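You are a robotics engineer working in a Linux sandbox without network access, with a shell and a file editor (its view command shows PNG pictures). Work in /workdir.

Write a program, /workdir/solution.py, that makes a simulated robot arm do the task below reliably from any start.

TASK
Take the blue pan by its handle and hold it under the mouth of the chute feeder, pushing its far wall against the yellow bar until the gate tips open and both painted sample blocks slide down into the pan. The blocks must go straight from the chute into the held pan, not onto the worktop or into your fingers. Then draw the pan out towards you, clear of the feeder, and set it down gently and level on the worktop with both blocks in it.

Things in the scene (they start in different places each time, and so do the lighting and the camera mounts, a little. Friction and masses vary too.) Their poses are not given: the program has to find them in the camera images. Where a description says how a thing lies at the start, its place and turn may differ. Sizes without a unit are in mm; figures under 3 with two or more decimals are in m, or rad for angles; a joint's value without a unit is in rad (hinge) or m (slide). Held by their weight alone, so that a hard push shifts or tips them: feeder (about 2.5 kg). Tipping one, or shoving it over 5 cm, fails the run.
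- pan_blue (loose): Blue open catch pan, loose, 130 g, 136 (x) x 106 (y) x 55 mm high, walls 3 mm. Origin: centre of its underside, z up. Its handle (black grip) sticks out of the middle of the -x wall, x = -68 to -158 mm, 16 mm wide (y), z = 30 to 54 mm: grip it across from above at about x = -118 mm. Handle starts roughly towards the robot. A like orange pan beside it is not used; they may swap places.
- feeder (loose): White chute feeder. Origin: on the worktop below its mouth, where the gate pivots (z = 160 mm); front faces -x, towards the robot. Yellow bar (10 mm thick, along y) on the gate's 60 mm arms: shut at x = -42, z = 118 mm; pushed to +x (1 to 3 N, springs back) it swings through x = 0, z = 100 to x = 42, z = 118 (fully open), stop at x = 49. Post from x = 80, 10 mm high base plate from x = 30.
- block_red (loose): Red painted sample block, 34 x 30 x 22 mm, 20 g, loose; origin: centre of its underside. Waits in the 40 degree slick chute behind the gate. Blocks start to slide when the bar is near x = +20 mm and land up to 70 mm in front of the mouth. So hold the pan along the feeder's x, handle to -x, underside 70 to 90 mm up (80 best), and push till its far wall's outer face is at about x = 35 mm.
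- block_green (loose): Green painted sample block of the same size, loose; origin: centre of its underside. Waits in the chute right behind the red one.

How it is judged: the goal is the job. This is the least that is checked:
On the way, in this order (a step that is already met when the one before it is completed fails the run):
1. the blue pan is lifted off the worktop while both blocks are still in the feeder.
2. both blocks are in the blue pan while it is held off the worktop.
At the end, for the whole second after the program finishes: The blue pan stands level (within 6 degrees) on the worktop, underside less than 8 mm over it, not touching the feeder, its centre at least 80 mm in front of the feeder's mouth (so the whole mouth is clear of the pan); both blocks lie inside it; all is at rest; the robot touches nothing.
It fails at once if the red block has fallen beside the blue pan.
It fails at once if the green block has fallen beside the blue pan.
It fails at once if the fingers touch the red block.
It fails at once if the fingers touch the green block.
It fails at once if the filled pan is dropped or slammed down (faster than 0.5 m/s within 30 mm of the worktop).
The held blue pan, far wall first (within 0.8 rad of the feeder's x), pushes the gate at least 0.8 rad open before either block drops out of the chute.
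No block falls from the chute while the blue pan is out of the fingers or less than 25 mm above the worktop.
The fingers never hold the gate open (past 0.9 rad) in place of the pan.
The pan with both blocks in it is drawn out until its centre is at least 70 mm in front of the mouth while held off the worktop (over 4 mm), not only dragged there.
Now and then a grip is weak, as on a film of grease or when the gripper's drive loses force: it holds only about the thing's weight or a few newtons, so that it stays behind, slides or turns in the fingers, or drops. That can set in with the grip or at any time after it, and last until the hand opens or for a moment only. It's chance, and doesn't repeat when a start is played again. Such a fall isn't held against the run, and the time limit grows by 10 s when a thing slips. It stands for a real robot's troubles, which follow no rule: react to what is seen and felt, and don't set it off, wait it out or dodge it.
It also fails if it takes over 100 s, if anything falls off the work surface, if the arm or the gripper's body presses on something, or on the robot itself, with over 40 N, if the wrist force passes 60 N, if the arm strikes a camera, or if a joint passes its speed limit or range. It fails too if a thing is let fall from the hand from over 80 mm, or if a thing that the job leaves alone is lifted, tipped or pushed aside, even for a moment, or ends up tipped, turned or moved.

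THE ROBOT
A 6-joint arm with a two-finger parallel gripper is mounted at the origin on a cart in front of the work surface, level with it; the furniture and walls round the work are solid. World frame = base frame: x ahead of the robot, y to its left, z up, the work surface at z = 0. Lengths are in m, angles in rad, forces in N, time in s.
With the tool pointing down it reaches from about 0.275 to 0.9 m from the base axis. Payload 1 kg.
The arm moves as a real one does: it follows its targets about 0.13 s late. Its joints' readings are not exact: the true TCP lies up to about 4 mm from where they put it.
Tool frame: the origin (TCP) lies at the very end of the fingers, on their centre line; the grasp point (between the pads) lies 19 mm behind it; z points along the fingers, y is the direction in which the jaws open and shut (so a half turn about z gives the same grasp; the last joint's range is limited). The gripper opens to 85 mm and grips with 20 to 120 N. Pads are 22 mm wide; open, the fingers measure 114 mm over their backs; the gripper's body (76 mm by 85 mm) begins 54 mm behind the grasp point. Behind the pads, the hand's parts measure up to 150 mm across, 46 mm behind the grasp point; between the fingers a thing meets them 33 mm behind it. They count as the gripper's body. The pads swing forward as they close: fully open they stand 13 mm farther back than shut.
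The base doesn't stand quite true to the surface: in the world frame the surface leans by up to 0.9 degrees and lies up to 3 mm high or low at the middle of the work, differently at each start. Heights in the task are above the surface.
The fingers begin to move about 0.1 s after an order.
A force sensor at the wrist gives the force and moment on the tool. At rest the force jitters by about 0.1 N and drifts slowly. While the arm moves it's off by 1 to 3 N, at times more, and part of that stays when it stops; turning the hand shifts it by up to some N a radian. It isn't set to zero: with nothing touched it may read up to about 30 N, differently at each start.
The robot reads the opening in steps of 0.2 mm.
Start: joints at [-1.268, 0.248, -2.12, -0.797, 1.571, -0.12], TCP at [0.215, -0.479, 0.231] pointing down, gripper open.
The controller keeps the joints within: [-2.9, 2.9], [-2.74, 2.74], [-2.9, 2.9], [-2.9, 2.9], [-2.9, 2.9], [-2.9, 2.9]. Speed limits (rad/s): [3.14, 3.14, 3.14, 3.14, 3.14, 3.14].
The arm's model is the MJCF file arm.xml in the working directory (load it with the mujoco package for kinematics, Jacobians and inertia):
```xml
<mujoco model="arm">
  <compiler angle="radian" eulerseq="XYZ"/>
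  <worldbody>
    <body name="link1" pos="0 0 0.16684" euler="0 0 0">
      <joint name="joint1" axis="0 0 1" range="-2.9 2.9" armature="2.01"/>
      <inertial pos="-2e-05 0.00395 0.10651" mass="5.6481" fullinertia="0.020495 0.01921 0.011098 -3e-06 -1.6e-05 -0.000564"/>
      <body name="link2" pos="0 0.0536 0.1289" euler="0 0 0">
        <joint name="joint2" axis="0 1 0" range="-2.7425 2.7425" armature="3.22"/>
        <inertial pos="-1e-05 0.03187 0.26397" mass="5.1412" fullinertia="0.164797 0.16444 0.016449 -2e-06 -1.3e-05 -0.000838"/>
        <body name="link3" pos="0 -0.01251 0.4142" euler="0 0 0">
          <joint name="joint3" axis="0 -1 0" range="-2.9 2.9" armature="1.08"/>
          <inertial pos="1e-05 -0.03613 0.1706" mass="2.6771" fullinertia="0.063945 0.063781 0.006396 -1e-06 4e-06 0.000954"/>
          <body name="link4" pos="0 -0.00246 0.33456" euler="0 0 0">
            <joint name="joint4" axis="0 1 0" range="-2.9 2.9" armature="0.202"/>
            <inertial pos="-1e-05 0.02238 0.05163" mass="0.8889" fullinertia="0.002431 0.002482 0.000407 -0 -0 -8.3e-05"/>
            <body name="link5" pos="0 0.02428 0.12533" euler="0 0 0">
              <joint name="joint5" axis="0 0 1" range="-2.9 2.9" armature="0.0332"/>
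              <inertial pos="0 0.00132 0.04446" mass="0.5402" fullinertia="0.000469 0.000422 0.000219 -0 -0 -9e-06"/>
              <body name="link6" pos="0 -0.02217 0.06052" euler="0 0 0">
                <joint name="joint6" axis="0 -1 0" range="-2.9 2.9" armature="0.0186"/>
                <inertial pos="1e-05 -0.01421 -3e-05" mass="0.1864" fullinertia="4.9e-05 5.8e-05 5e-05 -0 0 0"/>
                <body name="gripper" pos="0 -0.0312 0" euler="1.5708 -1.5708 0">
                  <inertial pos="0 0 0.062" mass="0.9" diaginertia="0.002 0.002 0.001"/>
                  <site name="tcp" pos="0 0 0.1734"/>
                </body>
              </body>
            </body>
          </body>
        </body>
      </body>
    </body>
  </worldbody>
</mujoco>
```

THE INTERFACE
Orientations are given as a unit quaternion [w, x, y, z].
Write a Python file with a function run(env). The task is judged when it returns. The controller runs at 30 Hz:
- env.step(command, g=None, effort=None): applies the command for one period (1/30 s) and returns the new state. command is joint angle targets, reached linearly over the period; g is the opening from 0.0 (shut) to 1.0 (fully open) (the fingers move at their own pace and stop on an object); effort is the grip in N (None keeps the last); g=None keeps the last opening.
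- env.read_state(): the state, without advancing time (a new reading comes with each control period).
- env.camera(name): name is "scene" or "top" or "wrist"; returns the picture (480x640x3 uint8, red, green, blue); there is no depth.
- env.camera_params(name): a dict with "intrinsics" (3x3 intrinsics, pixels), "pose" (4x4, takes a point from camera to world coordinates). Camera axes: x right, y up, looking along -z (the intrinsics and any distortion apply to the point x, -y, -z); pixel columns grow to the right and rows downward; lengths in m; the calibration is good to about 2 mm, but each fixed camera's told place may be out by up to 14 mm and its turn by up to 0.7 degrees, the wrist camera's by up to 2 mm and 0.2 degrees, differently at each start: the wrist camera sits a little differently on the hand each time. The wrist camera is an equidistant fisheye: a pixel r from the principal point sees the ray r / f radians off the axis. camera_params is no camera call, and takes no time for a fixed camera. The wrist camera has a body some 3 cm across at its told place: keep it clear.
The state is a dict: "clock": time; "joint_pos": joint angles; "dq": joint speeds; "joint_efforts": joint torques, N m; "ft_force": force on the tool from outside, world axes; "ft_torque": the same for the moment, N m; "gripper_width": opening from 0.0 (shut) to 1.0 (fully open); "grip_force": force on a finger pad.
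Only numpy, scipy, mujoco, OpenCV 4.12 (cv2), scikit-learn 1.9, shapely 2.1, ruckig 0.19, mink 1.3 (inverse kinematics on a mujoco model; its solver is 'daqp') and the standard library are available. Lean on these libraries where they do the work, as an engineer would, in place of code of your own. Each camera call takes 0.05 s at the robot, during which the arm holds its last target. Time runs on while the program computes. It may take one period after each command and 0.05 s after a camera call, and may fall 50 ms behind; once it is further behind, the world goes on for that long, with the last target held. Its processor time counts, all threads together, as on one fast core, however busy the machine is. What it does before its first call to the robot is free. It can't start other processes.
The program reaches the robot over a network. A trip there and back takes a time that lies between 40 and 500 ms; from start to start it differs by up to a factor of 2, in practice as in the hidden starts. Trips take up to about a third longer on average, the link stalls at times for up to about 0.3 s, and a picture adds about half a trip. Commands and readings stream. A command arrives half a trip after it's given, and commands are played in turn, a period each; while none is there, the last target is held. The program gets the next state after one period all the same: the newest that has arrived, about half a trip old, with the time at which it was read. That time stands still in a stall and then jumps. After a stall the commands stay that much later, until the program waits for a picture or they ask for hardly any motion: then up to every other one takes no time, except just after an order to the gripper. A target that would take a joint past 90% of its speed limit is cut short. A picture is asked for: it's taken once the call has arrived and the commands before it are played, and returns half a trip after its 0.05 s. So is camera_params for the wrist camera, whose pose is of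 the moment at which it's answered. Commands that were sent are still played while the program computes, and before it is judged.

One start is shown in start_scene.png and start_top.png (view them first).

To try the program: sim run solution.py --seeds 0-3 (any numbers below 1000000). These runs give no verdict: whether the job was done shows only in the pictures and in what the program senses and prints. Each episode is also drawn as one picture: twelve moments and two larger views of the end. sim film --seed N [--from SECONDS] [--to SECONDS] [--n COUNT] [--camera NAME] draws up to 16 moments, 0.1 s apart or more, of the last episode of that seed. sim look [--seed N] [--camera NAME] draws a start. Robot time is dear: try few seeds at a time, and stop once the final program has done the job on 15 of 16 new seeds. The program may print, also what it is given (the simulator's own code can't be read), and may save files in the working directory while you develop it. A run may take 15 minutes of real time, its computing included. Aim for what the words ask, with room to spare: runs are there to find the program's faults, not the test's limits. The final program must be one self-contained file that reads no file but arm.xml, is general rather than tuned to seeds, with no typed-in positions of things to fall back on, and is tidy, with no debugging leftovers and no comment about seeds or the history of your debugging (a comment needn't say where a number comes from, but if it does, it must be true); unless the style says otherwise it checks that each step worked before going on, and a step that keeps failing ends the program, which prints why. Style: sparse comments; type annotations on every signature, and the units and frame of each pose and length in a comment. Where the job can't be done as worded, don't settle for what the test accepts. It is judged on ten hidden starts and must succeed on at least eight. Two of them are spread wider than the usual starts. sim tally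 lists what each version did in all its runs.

View /workdir/start_scene.png

View /workdir/start_top.png

```bash
cd /workdir; ls -la; cat arm.xml | head -5; sim --help; sim run --help; sim look --help; sim film --help; nproc
```

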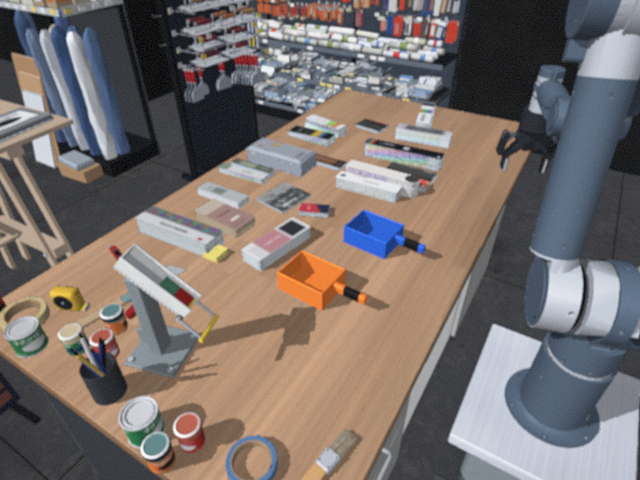

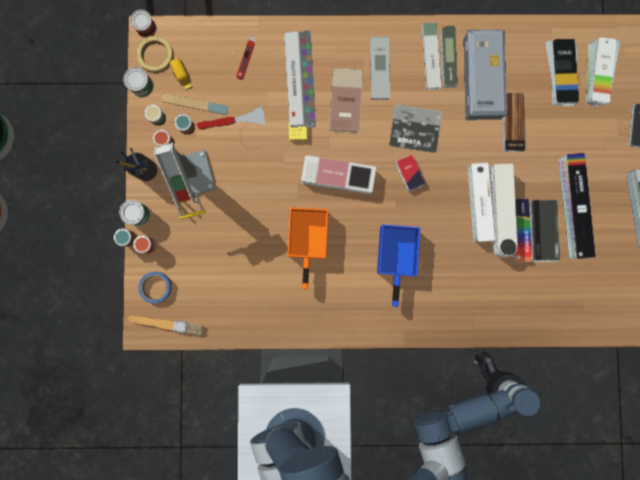

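```text
total 860
drwxr-xr-x  3 agent agent   4096 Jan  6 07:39 .
drwxr-xr-x 23 root  root    4096 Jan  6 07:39 ..
-rw-r--r--  1 agent agent   2079 Jan  1  1970 arm.xml
drwxr-xr-x  2 agent agent   4096 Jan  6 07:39 pics
-rw-r--r--  1 agent agent 545921 Jan  1  1970 start_scene.png
-rw-r--r--  1 agent agent 313846 Jan  1  1970 start_top.png
<mujoco model="arm">
  <compiler angle="radian" eulerseq="XYZ"/>
  <worldbody>
    <body name="link1" pos="0 0 0.16684" euler="0 0 0">
      <joint name="joint1" axis="0 0 1" range="-2.9 2.9" armature="2.01"/>
usage: sim [-h] {run,look,film,tally} ...

positional arguments:
  {run,look,film,tally}

options:
  -h, --help            show this help message and exit
usage: sim run [-h] [--seeds SEEDS] [--film] program

positional arguments:
  program

options:
  -h, --help     show this help message and exit
  --seeds SEEDS
  --film
usage: sim look [-h] [--seed SEED] [--camera CAMERA]

options:
  -h, --help       show this help message and exit
  --seed SEED
  --camera CAMERA
usage: sim film [-h] [--seed SEED] [--from START] [--to STOP] [--n N]
                [--camera CAMERA]

options:
  -h, --help       show this help message and exit
  --seed SEED
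  --from START
  --to STOP
  --n N
  --camera CAMERA
4
```

```bash
cd /workdir; for s in 0 1 2 3 4 5; do sim look --seed $s --camera top; done; sim look --seed 0 --camera wrist; sim look --seed 0; ls pics; python -c "import PIL, matplotlib"
```

```text
picture: /workdir/pics/look_1.png
picture: /workdir/pics/look_2.png
picture: /workdir/pics/look_3.png
picture: /workdir/pics/look_4.png
picture: /workdir/pics/look_5.png
picture: /workdir/pics/look_6.png
picture: /workdir/pics/look_7.png
picture: /workdir/pics/look_8.png
look_1.png
look_2.png
look_3.png
look_4.png
look_5.png
look_6.png
look_7.png
look_8.png
Traceback (most recent call last):
  File "<string>", line 1, in <module>
    import PIL, matplotlib
ModuleNotFoundError: No module named 'matplotlib'
```

```bash
cd /workdir; python -c "
import cv2,numpy as np
I=[cv2.imread(f'pics/look_{i}.png') for i in range(1,9)]
print([i.shape for i in I])
cv2.imwrite('m.png',np.vstack([np.hstack(I[0:3]),np.hstack(I[3:6])]))
"
```

View /workdir/m.png

View /workdir/pics/look_7.png

View /workdir/pics/look_8.png

```text
[(480, 640, 3), (480, 640, 3), (480, 640, 3), (480, 640, 3), (480, 640, 3), (480, 640, 3), (480, 640, 3), (480, 640, 3)]
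```

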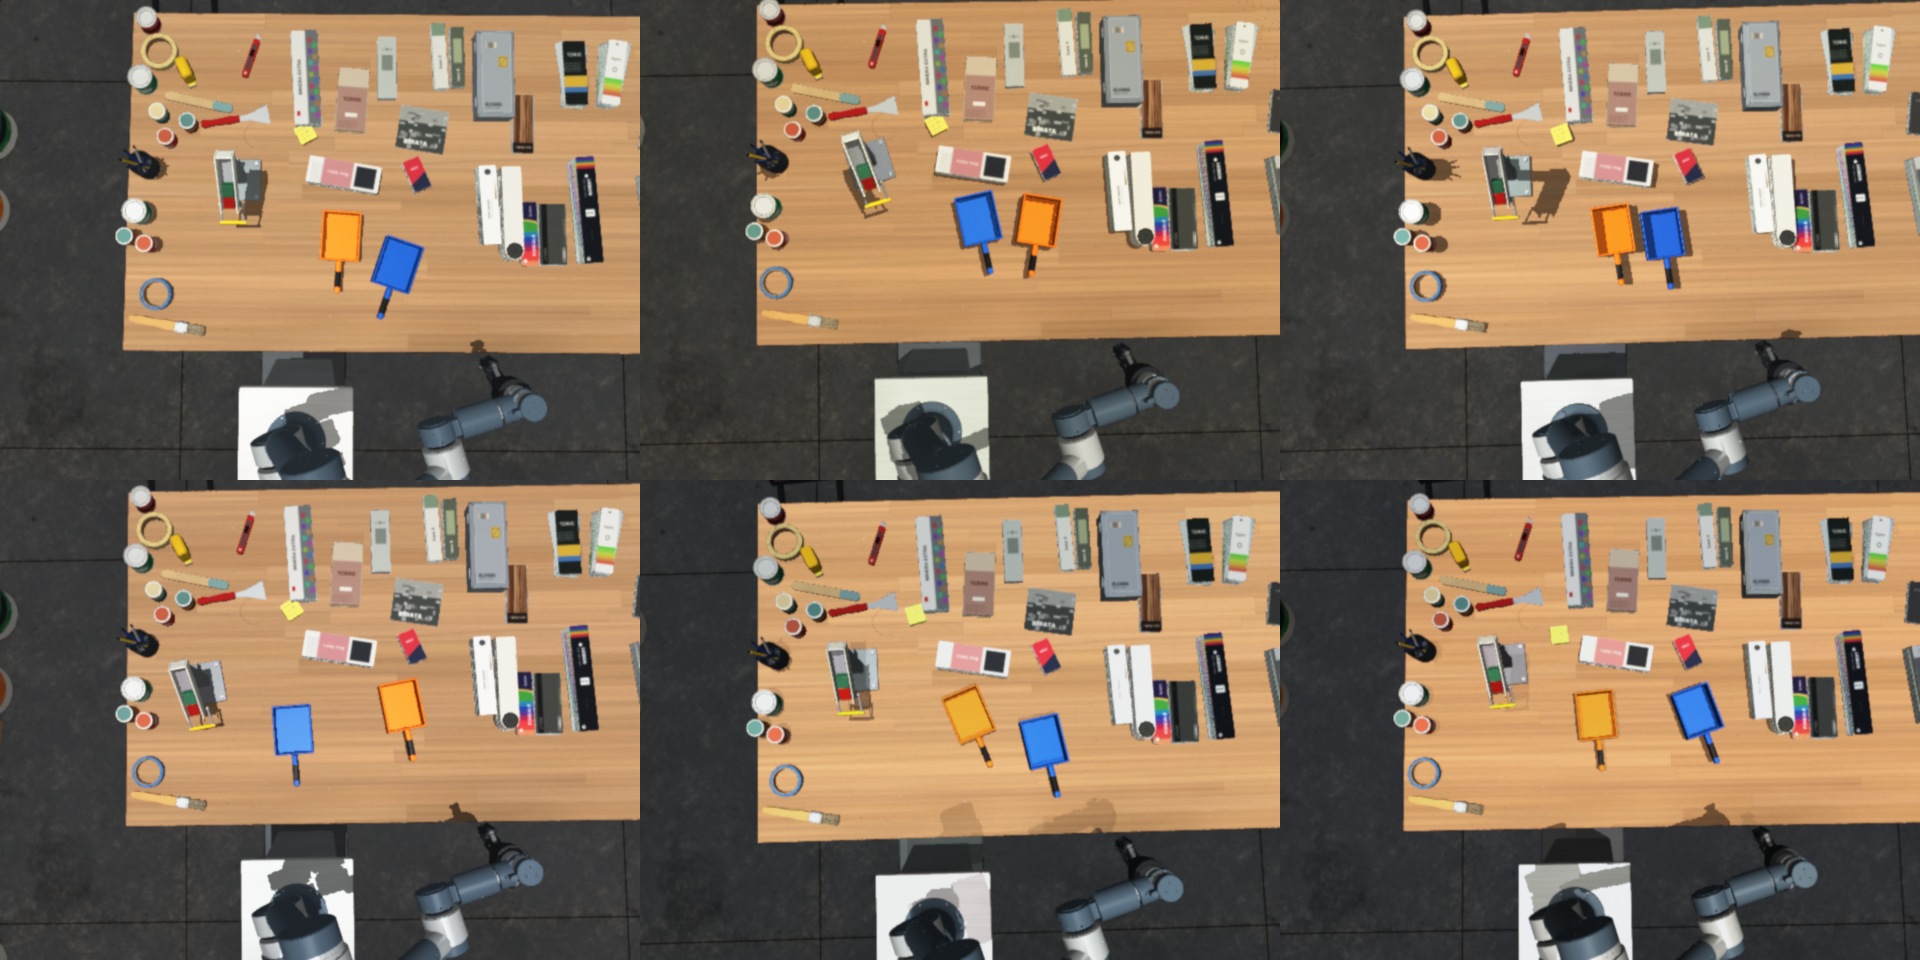

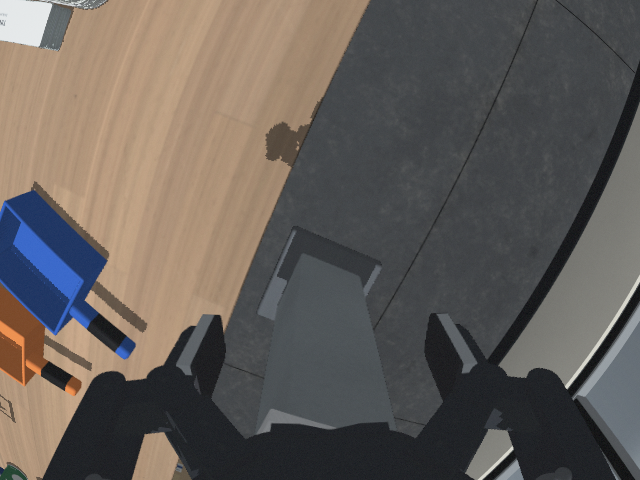

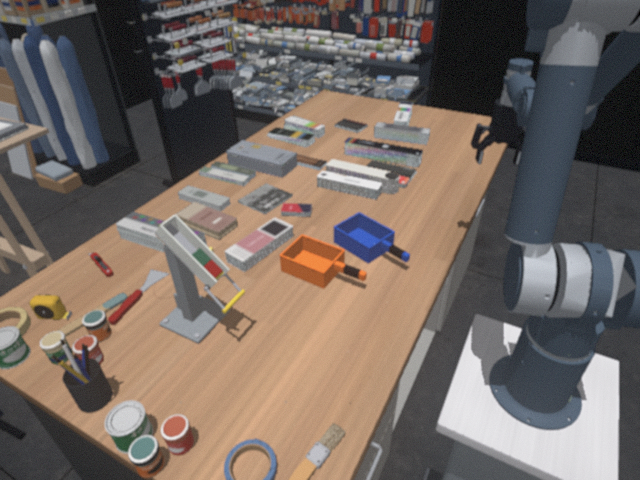

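```bash
cd /workdir; mkdir -p d; cat > probe0.py <<'E'
import numpy as np, mujoco, pickle, time
def run(env):
    np.set_printoptions(precision=4,suppress=True)
    m=mujoco.MjModel.from_xml_path('arm.xml'); d=mujoco.MjData(m)
    s=env.read_state(); print(s)
    d.qpos[:]=s['joint_pos']; mujoco.mj_kinematics(m,d)
    T=np.eye(4); T[:3,:3]=d.site_xmat[0].reshape(3,3); T[:3,3]=d.site_xpos[0]; print(T)
    out={}
    for c in ['scene','top','wrist']:
        p=env.camera_params(c); print(c,p); out[c]=(p,env.camera(c)); print(env.read_state()['clock'])
    print(np.linalg.inv(T)@p['pose'])
    for i in range(10): print(env.step(s['joint_pos'])['clock'],end=' ')
    pickle.dump(out,open('d/p0.pkl','wb'))
E
sim run probe0.py --seeds 0; ls d
```

```text
seed 0: ran (4.98 s)
  peaks (forces smoothed over 0.04 s; joint_speed as a share of its limit): {'wrist_N': 0.58, 'joint_speed': 0.01}
  printed:
    {'clock': 0.0, 'joint_pos': array([-1.2681,  0.2533, -2.1269, -0.7908,  1.5709, -0.1201]), 'dq': array([-0.0013,  0.0144, -0.0214,  0.0184, -0.0023,  0.    ]), 'joint_efforts': array([ -0.1479, -20.8707,  12.0711,  -3.4493,  -0.011 ,   0.0104]), 'ft_force': array([  8.8814,  17.4505, -29.2538]), 'ft_torque': array([ 0.5398, -0.0348,  0.1444]), 'grip_force': 0.0, 'gripper_width': 0.9998009367681499}
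    [[ 0.4103 -0.9119 -0.0055  0.214 ]
     [-0.9118 -0.4103  0.0177 -0.474 ]
     [-0.0184 -0.0023 -0.9998  0.2244]
     [ 0.      0.      0.      1.    ]]
    scene {'intrinsics': array([[442.0472,   0.    , 315.4066],
           [  0.    , 442.0472, 237.8969],
           [  0.    ,   0.    ,   1.    ]]), 'pose': array([[-0.8797,  0.277 , -0.3865,  0.1144],
           [-0.4749, -0.5513,  0.686 ,  0.6485],
           [-0.023 ,  0.787 ,  0.6165,  0.8022],
           [ 0.    ,  0.    ,  0.    ,  1.    ]])}
    0.5667
    top {'intrinsics': array([[544.6364,   0.    , 318.5799],
           [  0.    , 544.6364, 235.2693],
           [  0.    ,   0.    ,   1.    ]]), 'pose': array([[-0.003 ,  0.9976, -0.0687,  0.4771],
           [-1.    , -0.0035, -0.0073, -0.0721],
           [-0.0075,  0.0687,  0.9976,  1.5632],
           [ 0.    ,  0.    ,  0.    ,  1.    ]])}
    1.475
    wrist {'intrinsics': array([[371.6483,   0.    , 318.7721],
           [  0.    , 371.6483, 240.7042],
           [  0.    ,   0.    ,   1.    ]]), 'pose': array([[-0.9115,  0.3873,  0.1385,  0.2499],
           [-0.4113, -0.8566, -0.3115, -0.5522],
           [-0.002 , -0.3409,  0.9401,  0.3662],
           [ 0.    ,  0.    ,  0.    ,  1.    ]])}
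    2.775
    [[ 0.0011  0.9462  0.3236  0.0834]
     [ 1.     -0.0009 -0.0007 -0.001 ]
     [-0.0003  0.3236 -0.9462 -0.1434]
     [ 0.      0.      0.      1.    ]]
    2.8083 2.875 2.9083 2.95 2.9833 3.0167 3.0417 3.0667 3.1 3.1333 
seed 0 drawn, picture: /workdir/pics/film_1_0.png
1 run
p0.pkl
```

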